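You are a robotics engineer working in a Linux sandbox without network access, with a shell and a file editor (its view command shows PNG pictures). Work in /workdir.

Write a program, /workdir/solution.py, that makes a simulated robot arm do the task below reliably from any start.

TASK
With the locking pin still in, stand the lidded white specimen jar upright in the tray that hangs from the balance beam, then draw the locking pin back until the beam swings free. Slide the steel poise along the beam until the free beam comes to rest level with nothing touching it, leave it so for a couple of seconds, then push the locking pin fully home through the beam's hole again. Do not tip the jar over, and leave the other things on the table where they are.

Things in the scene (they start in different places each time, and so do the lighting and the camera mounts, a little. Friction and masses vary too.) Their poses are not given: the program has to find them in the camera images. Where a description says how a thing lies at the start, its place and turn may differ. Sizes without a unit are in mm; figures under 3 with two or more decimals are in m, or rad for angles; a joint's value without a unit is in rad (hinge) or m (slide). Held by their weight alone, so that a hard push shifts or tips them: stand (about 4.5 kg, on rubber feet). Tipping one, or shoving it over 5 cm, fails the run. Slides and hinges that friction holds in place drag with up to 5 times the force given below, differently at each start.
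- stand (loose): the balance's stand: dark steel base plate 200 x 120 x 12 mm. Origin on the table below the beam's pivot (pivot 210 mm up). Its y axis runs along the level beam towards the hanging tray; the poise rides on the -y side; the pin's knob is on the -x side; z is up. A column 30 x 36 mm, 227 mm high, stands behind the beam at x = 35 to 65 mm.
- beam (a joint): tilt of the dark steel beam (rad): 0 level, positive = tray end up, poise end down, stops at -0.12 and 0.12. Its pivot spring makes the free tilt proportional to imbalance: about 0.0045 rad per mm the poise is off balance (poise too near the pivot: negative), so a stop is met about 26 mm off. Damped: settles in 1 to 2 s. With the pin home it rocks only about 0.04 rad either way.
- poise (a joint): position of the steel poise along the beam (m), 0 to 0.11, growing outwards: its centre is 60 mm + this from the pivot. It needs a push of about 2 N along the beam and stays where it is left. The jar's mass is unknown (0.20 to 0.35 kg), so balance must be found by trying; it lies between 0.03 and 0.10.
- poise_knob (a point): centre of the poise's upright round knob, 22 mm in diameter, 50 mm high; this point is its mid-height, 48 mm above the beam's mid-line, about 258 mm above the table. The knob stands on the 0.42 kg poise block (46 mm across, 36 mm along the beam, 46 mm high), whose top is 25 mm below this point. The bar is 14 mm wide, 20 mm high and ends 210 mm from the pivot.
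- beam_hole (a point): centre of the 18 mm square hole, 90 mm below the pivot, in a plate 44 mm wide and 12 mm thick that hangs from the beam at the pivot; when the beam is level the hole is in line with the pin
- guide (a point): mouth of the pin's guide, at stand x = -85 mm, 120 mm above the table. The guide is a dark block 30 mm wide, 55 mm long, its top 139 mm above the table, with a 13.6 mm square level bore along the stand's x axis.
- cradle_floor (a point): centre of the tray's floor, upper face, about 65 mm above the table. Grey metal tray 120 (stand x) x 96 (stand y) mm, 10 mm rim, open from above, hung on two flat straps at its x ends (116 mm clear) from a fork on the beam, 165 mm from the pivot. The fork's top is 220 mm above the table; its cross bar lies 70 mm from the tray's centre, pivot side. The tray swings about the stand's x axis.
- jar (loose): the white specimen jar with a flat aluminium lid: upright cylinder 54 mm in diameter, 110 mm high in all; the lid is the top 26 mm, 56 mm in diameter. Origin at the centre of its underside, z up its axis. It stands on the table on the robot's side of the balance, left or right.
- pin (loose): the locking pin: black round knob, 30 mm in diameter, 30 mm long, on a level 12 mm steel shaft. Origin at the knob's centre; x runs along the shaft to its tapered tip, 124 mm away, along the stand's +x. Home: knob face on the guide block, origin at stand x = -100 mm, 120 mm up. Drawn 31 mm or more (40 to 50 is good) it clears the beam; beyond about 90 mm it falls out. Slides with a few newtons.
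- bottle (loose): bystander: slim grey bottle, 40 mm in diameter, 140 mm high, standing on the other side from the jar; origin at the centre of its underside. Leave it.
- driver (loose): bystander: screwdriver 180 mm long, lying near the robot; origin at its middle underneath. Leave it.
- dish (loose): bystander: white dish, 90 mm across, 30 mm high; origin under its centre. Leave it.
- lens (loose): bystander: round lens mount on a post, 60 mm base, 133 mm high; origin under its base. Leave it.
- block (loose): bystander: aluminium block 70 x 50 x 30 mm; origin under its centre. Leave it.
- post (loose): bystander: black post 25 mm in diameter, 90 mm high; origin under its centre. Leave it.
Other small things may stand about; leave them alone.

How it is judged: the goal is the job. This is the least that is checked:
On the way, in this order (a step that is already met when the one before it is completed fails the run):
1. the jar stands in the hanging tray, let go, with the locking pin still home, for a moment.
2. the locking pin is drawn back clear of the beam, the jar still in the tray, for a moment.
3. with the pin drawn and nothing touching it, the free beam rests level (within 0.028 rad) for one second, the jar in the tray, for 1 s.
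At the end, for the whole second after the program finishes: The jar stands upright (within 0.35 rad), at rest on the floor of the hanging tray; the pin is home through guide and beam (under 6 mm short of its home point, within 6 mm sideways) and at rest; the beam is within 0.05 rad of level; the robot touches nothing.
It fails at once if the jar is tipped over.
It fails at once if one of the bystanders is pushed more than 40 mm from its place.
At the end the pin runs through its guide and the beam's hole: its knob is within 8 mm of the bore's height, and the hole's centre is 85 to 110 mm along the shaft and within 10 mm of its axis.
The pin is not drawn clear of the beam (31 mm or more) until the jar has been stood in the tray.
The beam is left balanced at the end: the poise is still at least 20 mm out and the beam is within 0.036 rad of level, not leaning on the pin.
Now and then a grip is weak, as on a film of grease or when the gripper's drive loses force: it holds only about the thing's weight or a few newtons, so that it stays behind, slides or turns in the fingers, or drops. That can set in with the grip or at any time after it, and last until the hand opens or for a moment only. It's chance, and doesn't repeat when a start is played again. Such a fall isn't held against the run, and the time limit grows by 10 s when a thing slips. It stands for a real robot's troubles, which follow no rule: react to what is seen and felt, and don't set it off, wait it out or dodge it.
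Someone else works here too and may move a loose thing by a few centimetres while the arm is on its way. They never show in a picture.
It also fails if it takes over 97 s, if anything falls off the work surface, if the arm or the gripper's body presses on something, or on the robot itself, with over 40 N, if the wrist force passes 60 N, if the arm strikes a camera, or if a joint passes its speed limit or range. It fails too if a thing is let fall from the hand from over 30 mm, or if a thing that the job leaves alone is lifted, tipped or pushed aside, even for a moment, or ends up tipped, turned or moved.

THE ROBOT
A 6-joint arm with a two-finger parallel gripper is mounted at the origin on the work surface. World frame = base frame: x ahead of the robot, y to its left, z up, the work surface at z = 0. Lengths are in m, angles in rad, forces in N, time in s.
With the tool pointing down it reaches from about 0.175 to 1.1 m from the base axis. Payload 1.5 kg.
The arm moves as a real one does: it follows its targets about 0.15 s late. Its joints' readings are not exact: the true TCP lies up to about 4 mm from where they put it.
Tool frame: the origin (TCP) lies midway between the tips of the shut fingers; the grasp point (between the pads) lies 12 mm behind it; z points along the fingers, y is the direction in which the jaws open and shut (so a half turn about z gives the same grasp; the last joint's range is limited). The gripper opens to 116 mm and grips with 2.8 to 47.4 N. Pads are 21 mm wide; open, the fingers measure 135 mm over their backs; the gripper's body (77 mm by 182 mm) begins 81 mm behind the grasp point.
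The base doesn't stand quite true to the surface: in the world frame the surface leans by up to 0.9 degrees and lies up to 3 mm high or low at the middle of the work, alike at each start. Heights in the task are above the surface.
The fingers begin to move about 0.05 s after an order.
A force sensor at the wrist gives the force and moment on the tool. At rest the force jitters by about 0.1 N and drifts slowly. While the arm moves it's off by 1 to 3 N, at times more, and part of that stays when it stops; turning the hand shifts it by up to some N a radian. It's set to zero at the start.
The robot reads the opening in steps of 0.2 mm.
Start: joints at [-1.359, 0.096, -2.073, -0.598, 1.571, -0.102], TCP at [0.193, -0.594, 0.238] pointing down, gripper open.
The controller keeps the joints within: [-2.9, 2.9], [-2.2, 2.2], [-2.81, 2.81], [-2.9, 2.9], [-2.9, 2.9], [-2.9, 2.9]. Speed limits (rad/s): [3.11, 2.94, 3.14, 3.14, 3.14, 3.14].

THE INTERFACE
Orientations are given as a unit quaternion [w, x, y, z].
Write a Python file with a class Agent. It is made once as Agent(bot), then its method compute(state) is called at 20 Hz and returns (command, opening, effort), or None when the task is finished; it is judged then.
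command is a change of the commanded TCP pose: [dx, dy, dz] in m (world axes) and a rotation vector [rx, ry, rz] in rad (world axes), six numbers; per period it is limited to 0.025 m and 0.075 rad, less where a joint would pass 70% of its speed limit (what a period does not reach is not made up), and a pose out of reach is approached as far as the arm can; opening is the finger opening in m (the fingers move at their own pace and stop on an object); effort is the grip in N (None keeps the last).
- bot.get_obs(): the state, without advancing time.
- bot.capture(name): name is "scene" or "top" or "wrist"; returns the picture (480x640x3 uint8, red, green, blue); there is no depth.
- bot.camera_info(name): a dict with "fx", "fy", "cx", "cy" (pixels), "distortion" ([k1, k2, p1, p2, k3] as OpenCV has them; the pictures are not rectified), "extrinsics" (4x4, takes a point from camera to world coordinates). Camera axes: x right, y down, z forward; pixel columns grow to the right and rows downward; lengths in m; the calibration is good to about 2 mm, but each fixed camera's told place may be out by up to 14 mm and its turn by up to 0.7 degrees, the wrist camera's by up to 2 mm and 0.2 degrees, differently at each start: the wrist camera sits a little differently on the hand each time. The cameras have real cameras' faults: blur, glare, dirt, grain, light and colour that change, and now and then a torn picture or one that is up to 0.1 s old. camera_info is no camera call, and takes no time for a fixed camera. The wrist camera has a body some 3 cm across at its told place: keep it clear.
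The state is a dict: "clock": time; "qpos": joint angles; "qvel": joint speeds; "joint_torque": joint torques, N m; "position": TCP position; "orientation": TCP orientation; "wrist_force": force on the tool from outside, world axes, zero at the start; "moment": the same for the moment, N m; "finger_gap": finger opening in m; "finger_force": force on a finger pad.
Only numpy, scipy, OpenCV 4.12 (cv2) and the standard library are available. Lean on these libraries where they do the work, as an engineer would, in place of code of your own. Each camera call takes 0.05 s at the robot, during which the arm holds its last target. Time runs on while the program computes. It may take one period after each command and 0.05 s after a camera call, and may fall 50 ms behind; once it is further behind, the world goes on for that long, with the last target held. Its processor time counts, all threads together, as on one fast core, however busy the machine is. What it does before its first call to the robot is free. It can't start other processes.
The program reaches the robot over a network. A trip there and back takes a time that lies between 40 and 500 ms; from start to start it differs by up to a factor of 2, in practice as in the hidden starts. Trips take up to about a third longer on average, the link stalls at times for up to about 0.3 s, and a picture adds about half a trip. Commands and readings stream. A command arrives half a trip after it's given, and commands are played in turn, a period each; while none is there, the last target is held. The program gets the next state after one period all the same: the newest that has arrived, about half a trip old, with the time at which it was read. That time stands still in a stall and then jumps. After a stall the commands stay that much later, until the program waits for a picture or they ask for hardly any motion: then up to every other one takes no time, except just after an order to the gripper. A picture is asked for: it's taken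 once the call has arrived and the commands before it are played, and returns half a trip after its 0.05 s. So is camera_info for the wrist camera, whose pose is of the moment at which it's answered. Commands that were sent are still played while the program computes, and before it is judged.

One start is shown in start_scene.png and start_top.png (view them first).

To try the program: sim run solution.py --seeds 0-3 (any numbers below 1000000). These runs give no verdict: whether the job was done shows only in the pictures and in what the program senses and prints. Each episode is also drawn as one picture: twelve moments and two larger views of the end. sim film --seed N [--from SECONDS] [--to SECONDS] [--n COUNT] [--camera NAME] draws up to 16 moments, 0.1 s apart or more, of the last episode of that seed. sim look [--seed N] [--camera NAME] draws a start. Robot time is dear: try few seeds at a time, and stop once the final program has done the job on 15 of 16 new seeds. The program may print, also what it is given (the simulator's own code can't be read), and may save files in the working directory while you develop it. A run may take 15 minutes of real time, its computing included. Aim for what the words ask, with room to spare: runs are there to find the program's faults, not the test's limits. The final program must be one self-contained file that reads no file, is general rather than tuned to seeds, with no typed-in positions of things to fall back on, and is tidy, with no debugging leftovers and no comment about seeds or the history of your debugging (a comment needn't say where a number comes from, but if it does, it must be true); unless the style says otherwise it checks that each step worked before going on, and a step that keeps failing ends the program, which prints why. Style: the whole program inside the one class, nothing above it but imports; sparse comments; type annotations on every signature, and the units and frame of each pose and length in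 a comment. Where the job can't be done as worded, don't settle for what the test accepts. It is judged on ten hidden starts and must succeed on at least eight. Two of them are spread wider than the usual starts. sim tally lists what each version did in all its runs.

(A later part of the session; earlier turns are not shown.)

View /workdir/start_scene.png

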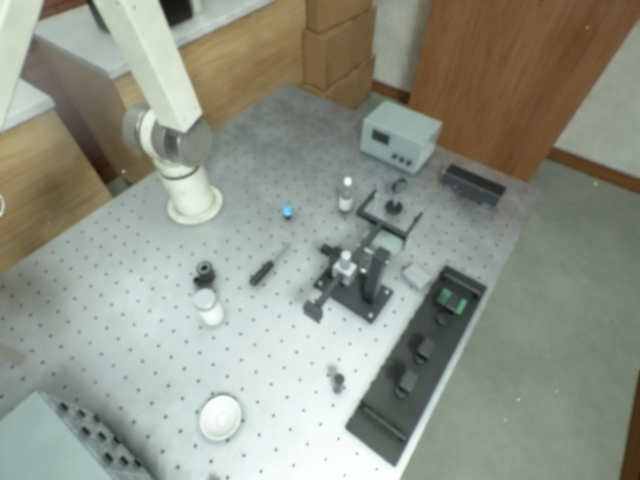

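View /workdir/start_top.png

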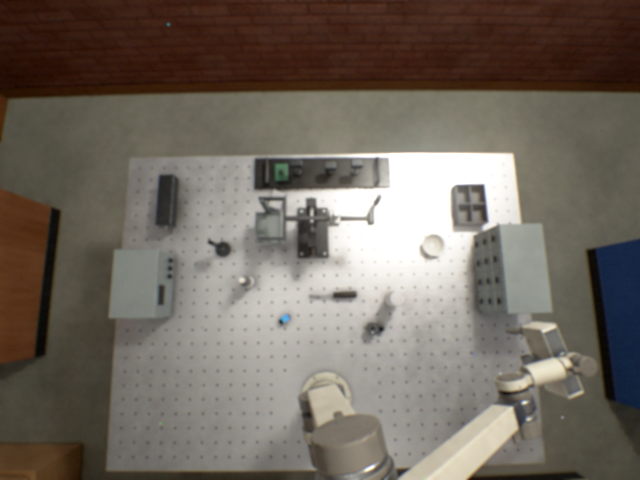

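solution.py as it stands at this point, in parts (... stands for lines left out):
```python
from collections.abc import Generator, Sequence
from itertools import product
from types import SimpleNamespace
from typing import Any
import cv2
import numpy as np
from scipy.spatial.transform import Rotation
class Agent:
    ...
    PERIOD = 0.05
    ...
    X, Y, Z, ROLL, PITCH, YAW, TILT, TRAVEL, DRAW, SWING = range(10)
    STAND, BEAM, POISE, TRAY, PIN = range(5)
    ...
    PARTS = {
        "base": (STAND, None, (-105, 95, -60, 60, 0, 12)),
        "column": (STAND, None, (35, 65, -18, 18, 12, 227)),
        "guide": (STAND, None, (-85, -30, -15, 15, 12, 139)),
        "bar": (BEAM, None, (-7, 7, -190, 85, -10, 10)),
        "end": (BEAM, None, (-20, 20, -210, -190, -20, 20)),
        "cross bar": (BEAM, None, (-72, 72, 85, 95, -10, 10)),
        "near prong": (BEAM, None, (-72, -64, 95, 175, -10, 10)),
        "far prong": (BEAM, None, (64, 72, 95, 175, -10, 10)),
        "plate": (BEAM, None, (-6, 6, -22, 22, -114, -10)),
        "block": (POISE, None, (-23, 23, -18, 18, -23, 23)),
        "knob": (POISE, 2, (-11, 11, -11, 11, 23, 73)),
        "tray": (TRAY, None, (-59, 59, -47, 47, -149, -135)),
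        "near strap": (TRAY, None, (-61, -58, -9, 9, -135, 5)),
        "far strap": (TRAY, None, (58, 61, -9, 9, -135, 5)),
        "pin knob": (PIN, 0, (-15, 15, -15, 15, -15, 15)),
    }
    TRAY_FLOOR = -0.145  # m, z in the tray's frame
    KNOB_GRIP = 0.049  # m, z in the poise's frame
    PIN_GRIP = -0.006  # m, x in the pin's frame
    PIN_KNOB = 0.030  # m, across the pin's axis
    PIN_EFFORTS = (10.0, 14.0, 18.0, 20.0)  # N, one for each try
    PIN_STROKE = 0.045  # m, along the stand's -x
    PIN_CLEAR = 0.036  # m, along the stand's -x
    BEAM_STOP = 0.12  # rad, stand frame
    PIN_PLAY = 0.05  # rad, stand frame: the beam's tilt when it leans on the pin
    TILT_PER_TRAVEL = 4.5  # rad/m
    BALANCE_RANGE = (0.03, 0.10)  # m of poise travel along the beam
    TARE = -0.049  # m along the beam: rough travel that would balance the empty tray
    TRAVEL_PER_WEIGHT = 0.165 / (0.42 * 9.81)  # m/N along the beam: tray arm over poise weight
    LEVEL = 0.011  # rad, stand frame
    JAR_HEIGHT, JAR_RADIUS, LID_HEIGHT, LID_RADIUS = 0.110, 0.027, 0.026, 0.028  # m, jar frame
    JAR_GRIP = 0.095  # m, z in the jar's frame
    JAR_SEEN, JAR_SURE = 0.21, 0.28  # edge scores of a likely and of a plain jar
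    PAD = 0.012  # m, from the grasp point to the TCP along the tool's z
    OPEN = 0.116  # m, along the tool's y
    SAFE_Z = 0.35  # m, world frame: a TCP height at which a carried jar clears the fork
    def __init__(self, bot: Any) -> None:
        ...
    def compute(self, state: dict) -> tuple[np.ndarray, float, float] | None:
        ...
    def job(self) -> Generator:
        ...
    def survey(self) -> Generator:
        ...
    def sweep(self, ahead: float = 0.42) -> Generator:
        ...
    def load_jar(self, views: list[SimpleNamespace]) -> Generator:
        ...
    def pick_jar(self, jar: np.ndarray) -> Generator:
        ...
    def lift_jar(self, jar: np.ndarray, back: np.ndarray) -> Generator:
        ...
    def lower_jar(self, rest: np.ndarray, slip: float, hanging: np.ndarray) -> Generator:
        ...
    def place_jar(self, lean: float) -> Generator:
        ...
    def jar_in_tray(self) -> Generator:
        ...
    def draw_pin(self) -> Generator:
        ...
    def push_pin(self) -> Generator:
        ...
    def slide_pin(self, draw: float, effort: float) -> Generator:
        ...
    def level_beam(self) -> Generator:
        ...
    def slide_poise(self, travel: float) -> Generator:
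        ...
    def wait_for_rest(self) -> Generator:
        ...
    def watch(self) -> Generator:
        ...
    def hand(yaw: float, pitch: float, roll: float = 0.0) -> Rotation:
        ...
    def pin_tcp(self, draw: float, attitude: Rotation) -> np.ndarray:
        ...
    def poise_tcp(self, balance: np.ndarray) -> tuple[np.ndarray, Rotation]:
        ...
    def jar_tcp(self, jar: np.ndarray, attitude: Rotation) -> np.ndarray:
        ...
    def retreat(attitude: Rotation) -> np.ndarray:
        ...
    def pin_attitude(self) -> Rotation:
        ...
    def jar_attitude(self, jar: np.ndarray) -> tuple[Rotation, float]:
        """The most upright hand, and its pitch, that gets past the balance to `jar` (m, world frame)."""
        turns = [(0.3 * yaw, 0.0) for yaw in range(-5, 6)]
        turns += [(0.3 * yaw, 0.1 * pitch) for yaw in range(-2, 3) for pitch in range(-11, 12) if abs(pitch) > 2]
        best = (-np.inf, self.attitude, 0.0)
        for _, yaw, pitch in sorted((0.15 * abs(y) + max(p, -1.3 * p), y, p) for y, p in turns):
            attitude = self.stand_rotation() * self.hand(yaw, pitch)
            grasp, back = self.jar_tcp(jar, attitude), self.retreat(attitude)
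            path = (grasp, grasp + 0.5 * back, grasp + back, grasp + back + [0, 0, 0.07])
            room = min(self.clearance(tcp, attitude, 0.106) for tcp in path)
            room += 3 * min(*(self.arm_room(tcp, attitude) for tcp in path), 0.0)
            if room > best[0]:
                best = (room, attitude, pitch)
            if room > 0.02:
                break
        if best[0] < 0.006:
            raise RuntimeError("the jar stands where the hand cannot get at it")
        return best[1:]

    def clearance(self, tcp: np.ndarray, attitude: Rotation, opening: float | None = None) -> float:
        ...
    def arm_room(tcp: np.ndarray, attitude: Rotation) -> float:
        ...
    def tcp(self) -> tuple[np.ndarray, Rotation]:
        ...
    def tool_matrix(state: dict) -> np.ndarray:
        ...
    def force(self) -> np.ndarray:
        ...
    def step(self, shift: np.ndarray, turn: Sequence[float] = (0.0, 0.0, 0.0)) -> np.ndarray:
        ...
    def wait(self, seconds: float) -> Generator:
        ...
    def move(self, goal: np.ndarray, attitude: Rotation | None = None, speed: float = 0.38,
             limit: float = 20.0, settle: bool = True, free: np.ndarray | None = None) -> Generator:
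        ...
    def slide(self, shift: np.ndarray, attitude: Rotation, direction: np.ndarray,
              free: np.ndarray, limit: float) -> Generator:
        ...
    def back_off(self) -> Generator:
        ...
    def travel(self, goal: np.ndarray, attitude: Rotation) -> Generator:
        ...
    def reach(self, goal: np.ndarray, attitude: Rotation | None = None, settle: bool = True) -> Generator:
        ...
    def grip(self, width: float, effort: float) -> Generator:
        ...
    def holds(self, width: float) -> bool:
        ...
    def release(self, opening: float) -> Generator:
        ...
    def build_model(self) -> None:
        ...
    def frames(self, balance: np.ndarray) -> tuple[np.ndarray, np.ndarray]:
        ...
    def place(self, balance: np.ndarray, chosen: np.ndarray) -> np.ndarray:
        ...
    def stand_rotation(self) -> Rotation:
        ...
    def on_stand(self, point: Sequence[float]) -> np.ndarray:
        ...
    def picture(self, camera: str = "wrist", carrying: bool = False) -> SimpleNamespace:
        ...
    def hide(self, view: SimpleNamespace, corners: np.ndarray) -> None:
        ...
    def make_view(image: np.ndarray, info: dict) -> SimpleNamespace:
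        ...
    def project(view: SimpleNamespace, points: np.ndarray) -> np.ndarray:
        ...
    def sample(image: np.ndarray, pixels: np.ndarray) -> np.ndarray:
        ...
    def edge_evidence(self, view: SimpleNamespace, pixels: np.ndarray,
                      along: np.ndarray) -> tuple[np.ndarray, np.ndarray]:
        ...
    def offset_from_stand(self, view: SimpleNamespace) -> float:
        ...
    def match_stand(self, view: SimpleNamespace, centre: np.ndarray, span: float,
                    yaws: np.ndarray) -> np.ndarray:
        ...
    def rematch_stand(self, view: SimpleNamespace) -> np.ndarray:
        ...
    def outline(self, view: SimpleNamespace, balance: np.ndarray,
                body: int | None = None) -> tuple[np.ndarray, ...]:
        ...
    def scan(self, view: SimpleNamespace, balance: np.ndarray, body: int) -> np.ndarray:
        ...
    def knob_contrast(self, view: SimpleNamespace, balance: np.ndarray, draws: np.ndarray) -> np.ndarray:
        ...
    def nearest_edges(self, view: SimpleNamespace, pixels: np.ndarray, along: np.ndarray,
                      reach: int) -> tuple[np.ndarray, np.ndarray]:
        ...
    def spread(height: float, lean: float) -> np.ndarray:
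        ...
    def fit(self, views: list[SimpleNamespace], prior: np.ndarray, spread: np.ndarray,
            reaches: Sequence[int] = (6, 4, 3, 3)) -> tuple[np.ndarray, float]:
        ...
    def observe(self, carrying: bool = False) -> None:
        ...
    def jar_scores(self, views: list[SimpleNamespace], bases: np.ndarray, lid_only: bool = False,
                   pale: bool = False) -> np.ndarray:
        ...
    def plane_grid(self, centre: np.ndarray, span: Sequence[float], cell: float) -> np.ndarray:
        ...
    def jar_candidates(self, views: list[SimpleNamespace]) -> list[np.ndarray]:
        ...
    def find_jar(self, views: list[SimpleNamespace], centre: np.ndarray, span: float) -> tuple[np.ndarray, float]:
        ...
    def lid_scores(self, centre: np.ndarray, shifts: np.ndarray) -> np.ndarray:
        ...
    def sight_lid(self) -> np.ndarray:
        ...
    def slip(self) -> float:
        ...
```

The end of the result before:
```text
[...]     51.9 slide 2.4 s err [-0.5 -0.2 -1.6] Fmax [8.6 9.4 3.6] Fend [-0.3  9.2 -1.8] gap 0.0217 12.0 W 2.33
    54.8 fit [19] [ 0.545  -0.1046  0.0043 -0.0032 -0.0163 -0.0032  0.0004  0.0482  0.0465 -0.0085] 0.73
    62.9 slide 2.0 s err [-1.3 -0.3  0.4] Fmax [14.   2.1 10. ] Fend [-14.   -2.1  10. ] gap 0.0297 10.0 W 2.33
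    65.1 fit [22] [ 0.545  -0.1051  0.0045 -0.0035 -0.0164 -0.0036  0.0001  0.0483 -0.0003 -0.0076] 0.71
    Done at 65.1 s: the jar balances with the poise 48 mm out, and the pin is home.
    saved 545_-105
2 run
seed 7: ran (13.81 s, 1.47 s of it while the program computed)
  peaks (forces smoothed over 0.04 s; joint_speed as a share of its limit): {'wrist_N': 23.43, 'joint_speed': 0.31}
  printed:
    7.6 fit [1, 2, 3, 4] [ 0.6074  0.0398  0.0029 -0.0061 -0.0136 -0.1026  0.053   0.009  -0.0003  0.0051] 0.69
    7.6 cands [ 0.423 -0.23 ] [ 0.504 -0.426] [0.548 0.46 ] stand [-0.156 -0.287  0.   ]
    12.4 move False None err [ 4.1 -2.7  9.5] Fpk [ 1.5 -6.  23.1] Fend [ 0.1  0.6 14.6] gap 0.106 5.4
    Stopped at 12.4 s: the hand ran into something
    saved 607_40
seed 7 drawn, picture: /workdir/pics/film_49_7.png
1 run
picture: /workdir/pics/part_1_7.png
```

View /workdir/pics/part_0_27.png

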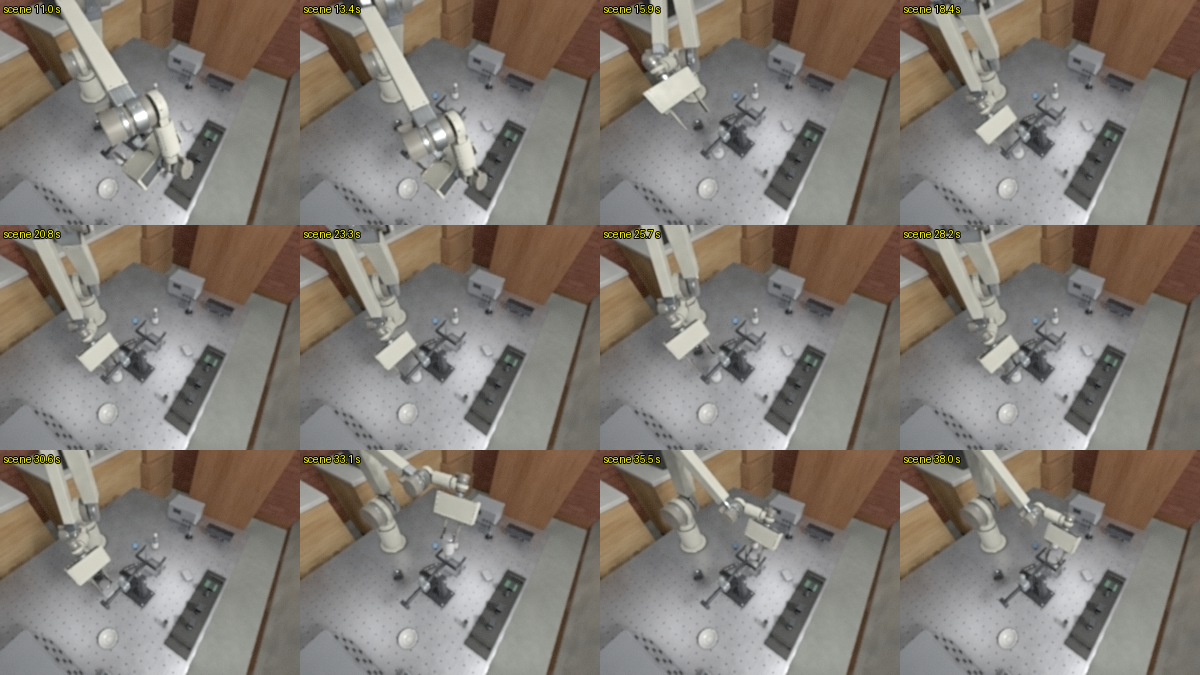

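```bash
cd /workdir; cat solution.py hook.py | sed 's/for pitch in range(-11, 12) if abs(pitch) > 2\]/for pitch in (-10,)]; turns = turns[11:]/' > dev3.py; cat >> dev3.py <<'E'
    def draw_pin(s):
        raise RuntimeError('jar only')
        yield
E
sim run dev3.py --seeds 23; sim film --seed 23 --from 12 --to 34 --n 12
```

```text
seed 23: ran (34.63 s, 1.25 s of it while the program computed)
  peaks (forces smoothed over 0.04 s; joint_speed as a share of its limit): {'wrist_N': 4.84, 'joint_speed': 0.31}; upsets: ['jar was moved 27 mm at 11.4 s']
  printed:
    7.6 fit [1, 2, 3, 4] [ 0.5767  0.13    0.0024 -0.0022 -0.0141 -0.1445  0.0583  0.0078  0.0002  0.0078] 0.68
    7.6 cands [ 0.507 -0.29 ] [0.496 0.264] [0.439 0.252] stand [-0.008 -0.426  0.   ]
    7.6 jaratt [0. 0. 1.] 0.128
    12.3 jar [5] [ 0.5203 -0.2645  0.0033] d [0.013 0.026 0.   ] 0.37
    12.3 jaratt [0. 0. 1.] 0.103
    13.3 jar [6] [ 0.5235 -0.2669  0.0033] d [ 0.003 -0.002  0.   ] 0.34
    15.4 jar [7] [ 0.5153 -0.2637  0.0032] d [-0.008  0.003 -0.   ] 0.33
    16.4 jaratt [0. 0. 1.] 0.102
    17.1 jar [8] [ 0.5186 -0.2657  0.0033] d [ 0.003 -0.002  0.   ] 0.37
    19.4 jar [9] [ 0.5226 -0.2658  0.0033] d [ 0.004 -0.     0.   ] 0.31
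    25.7 fit [12] [ 0.5798  0.134   0.0058 -0.002  -0.0144 -0.1377  0.059   0.0078  0.0002  0.0079] 0.63
    33.0 fit [14] [ 0.576   0.1318  0.005  -0.002  -0.0145 -0.1464 -0.0618  0.0093  0.0001 -0.0194] 0.67
    33.3 jar [15] [0.6015 0.3034 0.0595] d [ 0.003  0.011 -0.   ] 0.36
    Stopped at 32.9 s: jar only
    saved 576_132
seed 23 drawn, picture: /workdir/pics/film_50_23.png
1 run
picture: /workdir/pics/part_2_23.png
```

View /workdir/pics/part_2_23.png

```bash
cd /workdir; cat -n solution.py | sed -n 1,470p
```

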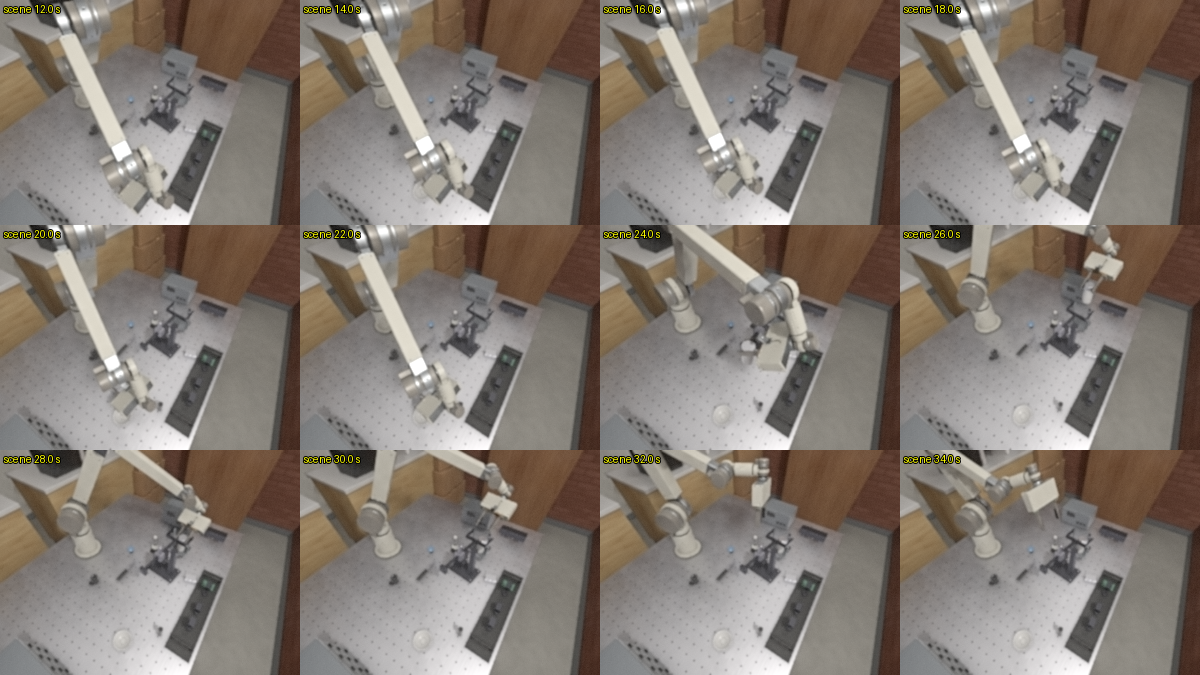

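```text
     1	from collections.abc import Generator, Sequence
     2	from itertools import product
     3	from types import SimpleNamespace
     4	from typing import Any
     5	
     6	import cv2
     7	import numpy as np
     8	from scipy.spatial.transform import Rotation
     9	
    10	
    11	class Agent:
    12	    """Weighs a jar on a beam balance, guided by a model of the balance fitted to camera edges.
    13	
    14	    Lengths are in m, angles in rad, forces in N, times in s, unless a comment says otherwise.
    15	    The steps are generators that yield one TCP increment (world frame) per control period.
    16	    """
    17	
    18	    PERIOD = 0.05
    19	
    20	    # Entries of a balance state: the stand's origin and Euler angles (world frame), the beam's
    21	    # tilt, the poise's travel, the pin's withdrawal and the tray's swing (stand frame).
    22	    X, Y, Z, ROLL, PITCH, YAW, TILT, TRAVEL, DRAW, SWING = range(10)
    23	
    24	    STAND, BEAM, POISE, TRAY, PIN = range(5)
    25	    # name: (body, cylinder axis or None for a box, x, y and z limits in mm in the body's frame)
    26	    PARTS = {
    27	        "base": (STAND, None, (-105, 95, -60, 60, 0, 12)),
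    28	        "column": (STAND, None, (35, 65, -18, 18, 12, 227)),
    29	        "guide": (STAND, None, (-85, -30, -15, 15, 12, 139)),
    30	        "bar": (BEAM, None, (-7, 7, -190, 85, -10, 10)),
    31	        "end": (BEAM, None, (-20, 20, -210, -190, -20, 20)),
    32	        "cross bar": (BEAM, None, (-72, 72, 85, 95, -10, 10)),
    33	        "near prong": (BEAM, None, (-72, -64, 95, 175, -10, 10)),
    34	        "far prong": (BEAM, None, (64, 72, 95, 175, -10, 10)),
    35	        "plate": (BEAM, None, (-6, 6, -22, 22, -114, -10)),
    36	        "block": (POISE, None, (-23, 23, -18, 18, -23, 23)),
    37	        "knob": (POISE, 2, (-11, 11, -11, 11, 23, 73)),
    38	        "tray": (TRAY, None, (-59, 59, -47, 47, -149, -135)),
    39	        "near strap": (TRAY, None, (-61, -58, -9, 9, -135, 5)),
    40	        "far strap": (TRAY, None, (58, 61, -9, 9, -135, 5)),
    41	        "pin knob": (PIN, 0, (-15, 15, -15, 15, -15, 15)),
    42	    }
    43	    TRAY_FLOOR = -0.145  # m, z in the tray's frame
    44	    KNOB_GRIP = 0.049  # m, z in the poise's frame
    45	    PIN_GRIP = -0.006  # m, x in the pin's frame
    46	    PIN_KNOB = 0.030  # m, across the pin's axis
    47	    PIN_EFFORTS = (10.0, 14.0, 18.0, 20.0)  # N, one for each try
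    48	    PIN_STROKE = 0.045  # m, along the stand's -x
    49	    PIN_CLEAR = 0.036  # m, along the stand's -x
    50	    BEAM_STOP = 0.12  # rad, stand frame
    51	    PIN_PLAY = 0.05  # rad, stand frame: the beam's tilt when it leans on the pin
    52	    TILT_PER_TRAVEL = 4.5  # rad/m
    53	    BALANCE_RANGE = (0.03, 0.10)  # m of poise travel along the beam
    54	    TARE = -0.049  # m along the beam: rough travel that would balance the empty tray
    55	    TRAVEL_PER_WEIGHT = 0.165 / (0.42 * 9.81)  # m/N along the beam: tray arm over poise weight
    56	    LEVEL = 0.011  # rad, stand frame
    57	
    58	    JAR_HEIGHT, JAR_RADIUS, LID_HEIGHT, LID_RADIUS = 0.110, 0.027, 0.026, 0.028  # m, jar frame
    59	    JAR_GRIP = 0.095  # m, z in the jar's frame
    60	    JAR_SEEN, JAR_SURE = 0.21, 0.28  # edge scores of a likely and of a plain jar
    61	
    62	    PAD = 0.012  # m, from the grasp point to the TCP along the tool's z
    63	    OPEN = 0.116  # m, along the tool's y
    64	    SAFE_Z = 0.35  # m, world frame: a TCP height at which a carried jar clears the fork
    65	
    66	    def __init__(self, bot: Any) -> None:
    67	        cv2.setNumThreads(1)
    68	        self.bot = bot
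    69	        self.build_model()
    70	        self.state: dict = {}
    71	        self.target = np.zeros(3)  # m, commanded TCP position, world frame
    72	        self.attitude = Rotation.identity()  # commanded TCP orientation, world frame
    73	        self.opening, self.effort = self.OPEN, 20.0
    74	        self.lens: dict = {}
    75	        self.mount = np.eye(4)  # m, wrist camera to tool frame
    76	        self.balance = np.zeros(10)
    77	        self.jar_weight = 0.0
    78	        # The carried jar's underside (m, tool frame): as gripped, and as its lid showed it then.
    79	        self.held, self.held_seen = np.zeros(3), np.zeros(3)
    80	        self.steps = self.job()
    81	
    82	    def compute(self, state: dict) -> tuple[np.ndarray, float, float] | None:
    83	        self.state = state
    84	        try:
    85	            command = next(self.steps, None)
    86	        except RuntimeError as reason:
    87	            print(f"Stopped at {state['clock']:.1f} s: {reason}")
    88	            return None
    89	        return None if command is None else (command, self.opening, self.effort)
    90	
    91	    # ---------------------------------------------------------------- the job
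    92	
    93	    def job(self) -> Generator:
    94	        self.target, self.attitude = self.tcp()
    95	        self.lens = self.bot.camera_info("wrist")
    96	        self.mount = np.linalg.inv(self.tool_matrix(self.state)) @ self.lens["extrinsics"]
    97	        views = yield from self.survey()
    98	        yield from self.load_jar(views)
    99	        yield from self.draw_pin()
   100	        yield from self.level_beam()
   101	        yield from self.push_pin()
   102	        print(f"Done at {self.state['clock']:.1f} s: the jar balances with the poise "
   103	              f"{1000 * self.balance[self.TRAVEL]:.0f} mm out, and the pin is home.")
   104	
   105	    def survey(self) -> Generator:
   106	        """Finds the balance, and returns the wrist views of the table."""
   107	        self.balance[self.TILT] = self.PIN_PLAY
   108	        self.opening = 0.0
   109	        yield from self.move(self.target + [0.03, 0.06, 0.13], settle=False)
   110	        for _ in range(3):
   111	            self.balance = self.match_stand(self.picture("top"), np.array([0.55, 0.0]), 0.26,
   112	                                            np.arange(-0.7, 0.71, 0.05))
   113	            views = yield from self.sweep()
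   114	            central = min(views, key=self.offset_from_stand)
   115	            self.balance = self.rematch_stand(central)
   116	            self.balance = self.fit(views, self.balance, self.spread(0.006, 0.015), (10, 7, 5))[0]
   117	            self.balance = self.scan(central, self.balance, self.POISE)
   118	            self.balance, support = self.fit(views, self.balance, self.spread(0.006, 0.015))
   119	            if support > 0.45:
   120	                return views
   121	        raise RuntimeError("the balance was not found")
   122	
   123	    def sweep(self, ahead: float = 0.42) -> Generator:
   124	        """Returns four wrist views across the table, taken with the TCP at `ahead` (m, world x)."""
   125	        self.opening = 0.0
   126	        views = []
   127	        for y in np.copysign(0.33, self.target[1]) * np.linspace(1, -1, 4):
   128	            yield from self.travel(np.array([ahead, y, 0.52]), self.hand(0.0, 0.15))
   129	            views.append(self.picture())
   130	        return views
   131	
   132	    def load_jar(self, views: list[SimpleNamespace]) -> Generator:
   133	        for ahead in (0.42, 0.35, None):  # m, world x
   134	            for jar in self.jar_candidates(views):
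   135	                lean = yield from self.pick_jar(jar)
   136	                if lean is not None:
   137	                    yield from self.place_jar(lean)
   138	                    if (yield from self.jar_in_tray()):
   139	                        return
   140	                    print("The jar is not in the tray.")
   141	                    break
   142	            if ahead is not None:
   143	                views = yield from self.sweep(ahead)
   144	        raise RuntimeError("no upright jar could be picked up and stood in the tray")
   145	
   146	    def pick_jar(self, jar: np.ndarray) -> Generator:
   147	        """Lifts the jar standing near `jar` (m, world frame); returns the hand's pitch, or None."""
   148	        self.opening = 0.106
   149	        confirmed = False
   150	        for _ in range(5):
   151	            attitude, lean = self.jar_attitude(jar)
   152	            back = self.retreat(attitude)
   153	            yield from self.travel(self.jar_tcp(jar, attitude) + back, attitude)
   154	            views = [self.picture()]
   155	            found, score = self.find_jar(views, jar, 0.06)
   156	            if score < self.JAR_SURE and confirmed:
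   157	                found = jar
   158	            elif score < self.JAR_SURE:
   159	                aside = np.append(jar[:2] + [-0.06, -np.copysign(0.1, jar[1])], self.SAFE_Z)
   160	                yield from self.travel(aside, self.hand(0.0, 0.2))
   161	                jar, score = self.find_jar(views + [self.picture()], jar, 0.06)
   162	                if score < self.JAR_SEEN:
   163	                    return None
   164	                confirmed = True
   165	                continue
   166	            moved, jar, confirmed = np.linalg.norm(found - jar), found, True
   167	            if moved > 0.012:
   168	                continue
   169	            grasp = self.jar_tcp(jar, attitude)
   170	            if ((yield from self.move(grasp + 0.7 * back, speed=0.1, limit=6.0, settle=False))
   171	                    and (yield from self.move(grasp, speed=0.08, limit=6.0))):
   172	                found, score = self.find_jar([self.picture()], jar, 0.05)
   173	                if score > self.JAR_SEEN:
   174	                    moved, jar = np.linalg.norm(found - jar), found
   175	                if moved < 0.007 and (yield from self.lift_jar(jar, back)):
   176	                    return lean
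   177	            confirmed = False
   178	            yield from self.move(self.target + back, speed=0.15, settle=False)
   179	        return None
   180	
   181	    def lift_jar(self, jar: np.ndarray, back: np.ndarray) -> Generator:
   182	        """Grips the jar at `jar` and takes it along `back` (m, world frame); returns whether it came."""
   183	        empty, grasp = self.force(), self.target
   184	        position, attitude = self.tcp()
   185	        if (yield from self.grip(2 * self.LID_RADIUS, 35.0)):
   186	            self.held = attitude.inv().apply(jar - position) * [1, 0, 1]
   187	            self.held_seen = self.sight_lid()
   188	            yield from self.move(grasp + back * 0.022 / back[2], speed=0.06)
   189	            slip, weight = self.slip(), (empty - self.force())[2]
   190	            firm = self.holds(2 * self.LID_RADIUS) and self.state["finger_force"] > 0.8 * self.effort
   191	            if firm and slip == 0.0 and weight > 1.0:
   192	                self.jar_weight = weight
   193	                yield from self.move(grasp + back, speed=0.15, settle=False)
   194	                return True
   195	            print("The jar slips; setting it down.")
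   196	            if self.holds(2 * self.LID_RADIUS):
   197	                yield from self.lower_jar(np.append(self.target[:2], grasp[2]), slip, self.force())
   198	        yield from self.release(0.106)
   199	        return False
   200	
   201	    def lower_jar(self, rest: np.ndarray, slip: float, hanging: np.ndarray) -> Generator:
   202	        """Lowers the TCP to `rest` (m, world frame), or until the jar, `slip` (m) lower, is felt to stand."""
   203	        self.effort = 14.0  # so that the pads slide before the jar presses hard
   204	        if self.target[2] > rest[2] + slip + 0.004:
   205	            if not (yield from self.move(rest + [0, 0, slip + 0.004], speed=0.04, limit=5.0,
   206	                                         settle=False, free=hanging)):
   207	                return
   208	        yield from self.move(rest, speed=0.015, limit=4.5, free=hanging)
   209	
   210	    def place_jar(self, lean: float) -> Generator:
   211	        """Carries the jar to the tray and lets go; a hand pitched by `lean` leans out of the fork."""
   212	        turn = self.hand(-np.sign(lean) * np.pi / 2, lean)
   213	        yield from self.travel(self.on_stand([0, 0.165, self.SAFE_Z]), self.stand_rotation() * turn)
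   214	        if not self.holds(2 * self.LID_RADIUS):
   215	            yield from self.release(0.08)
   216	            return
   217	        self.observe(carrying=True)
   218	        slip, hanging = self.slip(), self.force()
   219	        attitude, up = self.stand_rotation() * turn, self.stand_rotation().apply([0, 0, 1])
   220	        floor = 0.21 + self.TRAY_FLOOR - 0.165 * self.PIN_PLAY  # m, stand z, once the tray is loaded
   221	        rest = self.on_stand([0, 0.165, floor]) - attitude.apply(self.held)
   222	        yield from self.move(rest + 0.19 * up, attitude, speed=0.15, settle=False)
   223	        if (yield from self.move(rest + (slip + 0.03) * up, speed=0.2, limit=8.0, settle=False)):
   224	            yield from self.lower_jar(rest, slip, hanging)
   225	        yield from self.release(0.08)
   226	        yield from self.move(self.target + 0.04 * up, speed=0.1, settle=False)
   227	        yield from self.reach(rest + 0.19 * up, settle=False)
   228	
   229	    def jar_in_tray(self) -> Generator:
   230	        yield from self.watch()
   231	        if self.balance[self.TILT] > 0.5 * self.PIN_PLAY:
   232	            return False
   233	        rotations, origins = self.frames(self.balance)
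   234	        floor = origins[self.TRAY] + rotations[self.TRAY][:, 2] * self.TRAY_FLOOR
   235	        for other_side in ([-0.03, 0.26, 0.33], [0.02, 0.12, 0.33], None):  # m, stand frame
   236	            if self.find_jar([self.picture()], floor, 0.032)[1] > 0.8 * self.JAR_SEEN:
   237	                return True
   238	            if other_side is not None:
   239	                yield from self.reach(self.on_stand(other_side))
   240	        raise RuntimeError("the tray is loaded but the jar is not seen upright in it")
   241	
   242	    def draw_pin(self) -> Generator:
   243	        for effort in self.PIN_EFFORTS:
   244	            yield from self.slide_pin(self.PIN_STROKE, effort)
   245	            yield from self.watch()
   246	            if self.balance[self.DRAW] > self.PIN_CLEAR:
   247	                return
   248	            print("The pin is not clear of the beam yet.")
   249	        raise RuntimeError("the pin could not be drawn")
   250	
   251	    def push_pin(self) -> Generator:
   252	        for effort in self.PIN_EFFORTS:
   253	            yield from self.slide_pin(-0.001, effort)
   254	            yield from self.watch()
   255	            if self.balance[self.DRAW] < 0.0025:
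   256	                if abs(self.balance[self.TILT]) > 0.028:
   257	                    raise RuntimeError("the pin is home but the beam is not level")
   258	                return
   259	            print("The pin is not home yet.")
   260	        raise RuntimeError("the pin could not be pushed home")
   261	
   262	    def slide_pin(self, draw: float, effort: float) -> Generator:
   263	        """Takes the pin by its knob and slides it to `draw` (m from home, along the stand's -x).
   264	
   265	        A light `effort` lets the pads slip before the stand can be shoved.
   266	        """
   267	        attitude = self.pin_attitude()
   268	        along, _, up = self.stand_rotation().as_matrix().T
   269	        start = self.pin_tcp(self.balance[self.DRAW], attitude)
   270	        stroke = self.balance[self.DRAW] - draw
   271	        # Coming in from behind takes up the joints' friction before a push begins.
   272	        behind = start - along * (0.008 if stroke > 0 else 0.0)
   273	        self.opening = 0.06
   274	        yield from self.reach(behind + 0.05 * up, attitude, settle=False)
   275	        if ((yield from self.move(behind, speed=0.08, limit=8.0, settle=False))
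   276	                and (yield from self.move(start, speed=0.03, limit=8.0))):
   277	            free = self.force()
   278	            if (yield from self.grip(self.PIN_KNOB, effort)):
   279	                # The knob sags in the bore's play, and would bind if it were pressed down.
   280	                yield self.step(0.0008 * up)
   281	                lift = 0.0012 * up if stroke > 0.02 else 0.0
   282	                yield from self.slide(stroke * along + lift, attitude, along, free, effort)
   283	                self.balance[self.DRAW] -= (self.tcp()[0] - start) @ along
   284	            yield from self.release(0.06)
   285	        yield from self.move(self.target + 0.05 * up, speed=0.15, settle=False)
   286	
   287	    def level_beam(self) -> Generator:
   288	        low, high = self.BALANCE_RANGE
   289	        expected = self.TARE + self.jar_weight * self.TRAVEL_PER_WEIGHT
   290	        bias = 0.0
   291	        for _ in range(7):
   292	            yield from self.wait_for_rest()
   293	            tilt, travel = self.balance[[self.TILT, self.TRAVEL]]
   294	            if abs(tilt) < self.LEVEL:
   295	                yield from self.wait(2.0)
   296	                self.observe()
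   297	                if abs(self.balance[self.TILT]) < 1.5 * self.LEVEL:
   298	                    return
   299	                continue
   300	            goal = travel - tilt / self.TILT_PER_TRAVEL
   301	            if abs(tilt) > self.BEAM_STOP - 0.012:
   302	                # On a stop the tilt only bounds the point of balance.
   303	                low, high = (max(low, goal), high) if tilt < 0 else (low, min(high, goal))
   304	                goal = np.clip(expected, low + 0.005, max(high - 0.005, low + 0.005))
   305	            goal = float(np.clip(goal, 0.022, 0.108))
   306	            yield from self.slide_poise(goal - bias)
   307	            yield from self.watch()
   308	            miss = self.balance[self.TRAVEL] - goal
   309	            if abs(miss) < 0.005:
   310	                bias += 0.6 * miss
   311	        raise RuntimeError("the beam could not be brought level")
   312	
   313	    def slide_poise(self, travel: float) -> Generator:
   314	        """Takes the poise by its knob and leaves it at `travel` (m along the beam), the beam level."""
   315	        goal = self.balance.copy()
   316	        goal[[self.TILT, self.TRAVEL]] = 0.0, travel
   317	        start, attitude = self.poise_tcp(self.balance)
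   318	        above = np.array([0, 0, 0.075])
   319	        self.opening = 0.055
   320	        yield from self.reach(start + above, attitude, settle=False)
   321	        if (yield from self.move(start, speed=0.1, limit=8.0)):
   322	            free = self.force()
   323	            if (yield from self.grip(0.022, 12.0)):
   324	                # The knob's distance from the pivot gives the travel whatever the beam's tilt.
   325	                radial = self.stand_rotation().apply([0, -0.06 - travel, self.KNOB_GRIP])
   326	                end, attitude = self.poise_tcp(goal)
   327	                yield from self.slide(end - self.tcp()[0], attitude, radial / np.linalg.norm(radial), free, 14.0)
   328	            yield from self.release(0.06)
   329	        yield from self.move(self.target + above, speed=0.2, settle=False)
   330	
   331	    def wait_for_rest(self) -> Generator:
   332	        for _ in range(10):
   333	            before = self.balance[self.TILT]
   334	            yield from self.wait(0.3)
   335	            self.observe()
   336	            if abs(self.balance[self.TILT] - before) < 0.004:
   337	                return
   338	        raise RuntimeError("the beam does not come to rest")
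   339	
   340	    def watch(self) -> Generator:
   341	        """Goes to where the wrist camera sees the whole balance, and measures it."""
   342	        self.opening = self.OPEN
   343	        yield from self.reach(self.on_stand([-0.115, -0.01, 0.33]), self.stand_rotation() * self.hand(0.0, 0.42))
   344	        self.observe()
   345	
   346	    # ---------------------------------------------------------------- grasp poses
   347	
   348	    @staticmethod
   349	    def hand(yaw: float, pitch: float, roll: float = 0.0) -> Rotation:
   350	        """Tool pointing down, turned by `yaw`, its fingers swung to +x by `pitch`, to +y by `roll`."""
   351	        return Rotation.from_euler("ZXY", [yaw, roll, -pitch]) * Rotation.from_euler("x", np.pi)
   352	
   353	    def pin_tcp(self, draw: float, attitude: Rotation) -> np.ndarray:
   354	        """TCP (m, world frame) that grips the pin when it is `draw` (m, stand's -x) from home."""
   355	        return self.on_stand([-0.1 - draw + self.PIN_GRIP, 0, 0.12]) + attitude.apply([0, 0, self.PAD])
   356	
   357	    def poise_tcp(self, balance: np.ndarray) -> tuple[np.ndarray, Rotation]:
   358	        """TCP pose (m, world frame) that grips the poise's knob."""
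   359	        rotations, origins = self.frames(balance)
   360	        attitude = Rotation.from_matrix(rotations[self.POISE]) * self.hand(0.0, 0.3)
   361	        knob = origins[self.POISE] + rotations[self.POISE][:, 2] * self.KNOB_GRIP
   362	        return knob + attitude.apply([0, 0, self.PAD]), attitude
   363	
   364	    def jar_tcp(self, jar: np.ndarray, attitude: Rotation) -> np.ndarray:
   365	        """TCP that grips the lid of the jar whose underside is at `jar` (m, world frame)."""
   366	        return jar + self.stand_rotation().apply([0, 0, self.JAR_GRIP]) + attitude.apply([0, 0, self.PAD])
   367	
   368	    @staticmethod
   369	    def retreat(attitude: Rotation) -> np.ndarray:
   370	        """Way back (m, world frame) from the jar to where the hand can go straight up."""
   371	        fingers = attitude.apply([0, 0, 1])
   372	        return -fingers * (0.067 + 0.06 * np.hypot(*fingers[:2]))
   373	
   374	    def pin_attitude(self) -> Rotation:
   375	        """Leans the hand away from the fork as far as the folded elbow allows (world frame)."""
   376	        options = []
   377	        for pitch, roll in product(np.arange(-0.15, 0.36, 0.05), np.arange(0.0, 0.31, 0.06)):
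   378	            attitude = self.stand_rotation() * self.hand(0.0, pitch, roll)
   379	            room = min(self.clearance(self.pin_tcp(0.0, attitude), attitude), 0.025)
   380	            lack = min(self.arm_room(self.pin_tcp(self.PIN_STROKE, attitude), attitude), 0.0)
   381	            options.append((room + 3 * lack - 0.01 * (abs(pitch) + 2 * roll), len(options), attitude))
   382	        return max(options)[-1]
   383	
   384	    def jar_attitude(self, jar: np.ndarray) -> tuple[Rotation, float]:
   385	        """The most upright hand, and its pitch, that gets past the balance to `jar` (m, world frame)."""
   386	        turns = [(0.3 * yaw, 0.0) for yaw in range(-5, 6)]
   387	        turns += [(0.3 * yaw, 0.1 * pitch) for yaw in range(-2, 3) for pitch in range(-11, 12) if abs(pitch) > 2]
   388	        best = (-np.inf, self.attitude, 0.0)
   389	        for _, yaw, pitch in sorted((0.15 * abs(y) + max(p, -1.3 * p), y, p) for y, p in turns):
   390	            attitude = self.stand_rotation() * self.hand(yaw, pitch)
   391	            grasp, back = self.jar_tcp(jar, attitude), self.retreat(attitude)
   392	            path = (grasp, grasp + 0.5 * back, grasp + back, grasp + back + [0, 0, 0.07])
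   393	            room = min(self.clearance(tcp, attitude, 0.106) for tcp in path)
   394	            room += 3 * min(*(self.arm_room(tcp, attitude) for tcp in path), 0.0)
   395	            if room > best[0]:
   396	                best = (room, attitude, pitch)
   397	            if room > 0.02:
   398	                break
   399	        if best[0] < 0.006:
   400	            raise RuntimeError("the jar stands where the hand cannot get at it")
   401	        return best[1:]
   402	
   403	    def clearance(self, tcp: np.ndarray, attitude: Rotation, opening: float | None = None) -> float:
   404	        """Gap (m) from the balance to the hand at `tcp` (m, world frame); fingers count if `opening` (m) is given."""
   405	        points = attitude.inv().apply(self.place(self.balance, np.arange(len(self.body))) - tcp)
   406	        # Middles and half sizes (m, tool frame) of the body, the camera and the fingers.
   407	        boxes = [([0, 0, -0.17], [0.039, 0.091, 0.077]), (self.mount[:3, 3], [0.017] * 3)]
   408	        if opening is not None:
   409	            boxes.append(([0, 0, -0.047], [0.008, opening / 2 + 0.005, 0.042]))
   410	        gaps = [np.abs(points - middle) - half for middle, half in boxes]
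   411	        return min((np.linalg.norm(np.maximum(g, 0), axis=1) + np.minimum(g.max(1), 0)).min() for g in gaps)
   412	
   413	    @staticmethod
   414	    def arm_room(tcp: np.ndarray, attitude: Rotation) -> float:
   415	        """Margin (m) of the wrist from a fully folded elbow and from low things, at `tcp` (m, world frame)."""
   416	        fingers = attitude.apply([0, 0, 1])
   417	        flange = tcp - 0.2413 * fingers
   418	        turn = np.arctan2(flange[1], flange[0]) - np.arcsin(0.0639 / max(np.hypot(*flange[:2]), 0.07))
   419	        side = np.array([-np.sin(turn), np.cos(turn), 0])
   420	        link = np.cross(fingers, side)
   421	        wrist = flange - 0.1685 * link / np.linalg.norm(link) - 0.0639 * side
   422	        return float(min(np.linalg.norm(wrist - [0, 0, 0.287]) - 0.175, wrist[2] - 0.18))
   423	
   424	    # ---------------------------------------------------------------- motion
   425	
   426	    def tcp(self) -> tuple[np.ndarray, Rotation]:
   427	        """Measured TCP pose (m, world frame)."""
   428	        turn = Rotation.from_quat(self.state["orientation"], scalar_first=True)
   429	        return np.array(self.state["position"]), turn
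   430	
   431	    @staticmethod
   432	    def tool_matrix(state: dict) -> np.ndarray:
   433	        """Tool frame to world frame (m)."""
   434	        matrix = np.eye(4)
   435	        matrix[:3, :3] = Rotation.from_quat(state["orientation"], scalar_first=True).as_matrix()
   436	        matrix[:3, 3] = state["position"]
   437	        return matrix
   438	
   439	    def force(self) -> np.ndarray:
   440	        return np.array(self.state["wrist_force"])
   441	
   442	    def step(self, shift: np.ndarray, turn: Sequence[float] = (0.0, 0.0, 0.0)) -> np.ndarray:
   443	        """Books and returns one period's `shift` (m) and `turn` (rad), both in world axes."""
   444	        self.target = self.target + shift
   445	        self.attitude = Rotation.from_rotvec(turn) * self.attitude
   446	        return np.concatenate([shift, turn])
   447	
   448	    def wait(self, seconds: float) -> Generator:
   449	        for _ in range(round(seconds / self.PERIOD)):
   450	            yield np.zeros(6)
   451	
   452	    def move(self, goal: np.ndarray, attitude: Rotation | None = None, speed: float = 0.38,
   453	             limit: float = 20.0, settle: bool = True, free: np.ndarray | None = None) -> Generator:
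   454	        """Moves the TCP straight to `goal` (m, world frame) at `speed` (m/s).
   455	
   456	        Stops and returns False if the force against the motion passes `limit`, counted from the
   457	        reading `free` (by default, the present one).
   458	        """
   459	        attitude = self.attitude if attitude is None else attitude
   460	        free = self.force() if free is None else free
   461	        shift, turn = goal - self.target, (attitude * self.attitude.inv()).as_rotvec()
   462	        length = np.linalg.norm(shift)
   463	        periods = int(max(length / speed, np.linalg.norm(turn) / 1.0) / self.PERIOD) + 1
   464	        shares = np.convolve(np.ones(periods), np.hanning(5 + int(min(speed, 3 * length) * 13))[1:-1])
   465	        for count in range(len(shares) + 20 * settle):
   466	            if (free - self.force()) @ shift > limit * length:
   467	                yield from self.back_off()
   468	                return False
   469	            share = shares[count] / shares.sum() if count < len(shares) else 0.0
   470	            yield self.step(share * shift, share * turn)
```

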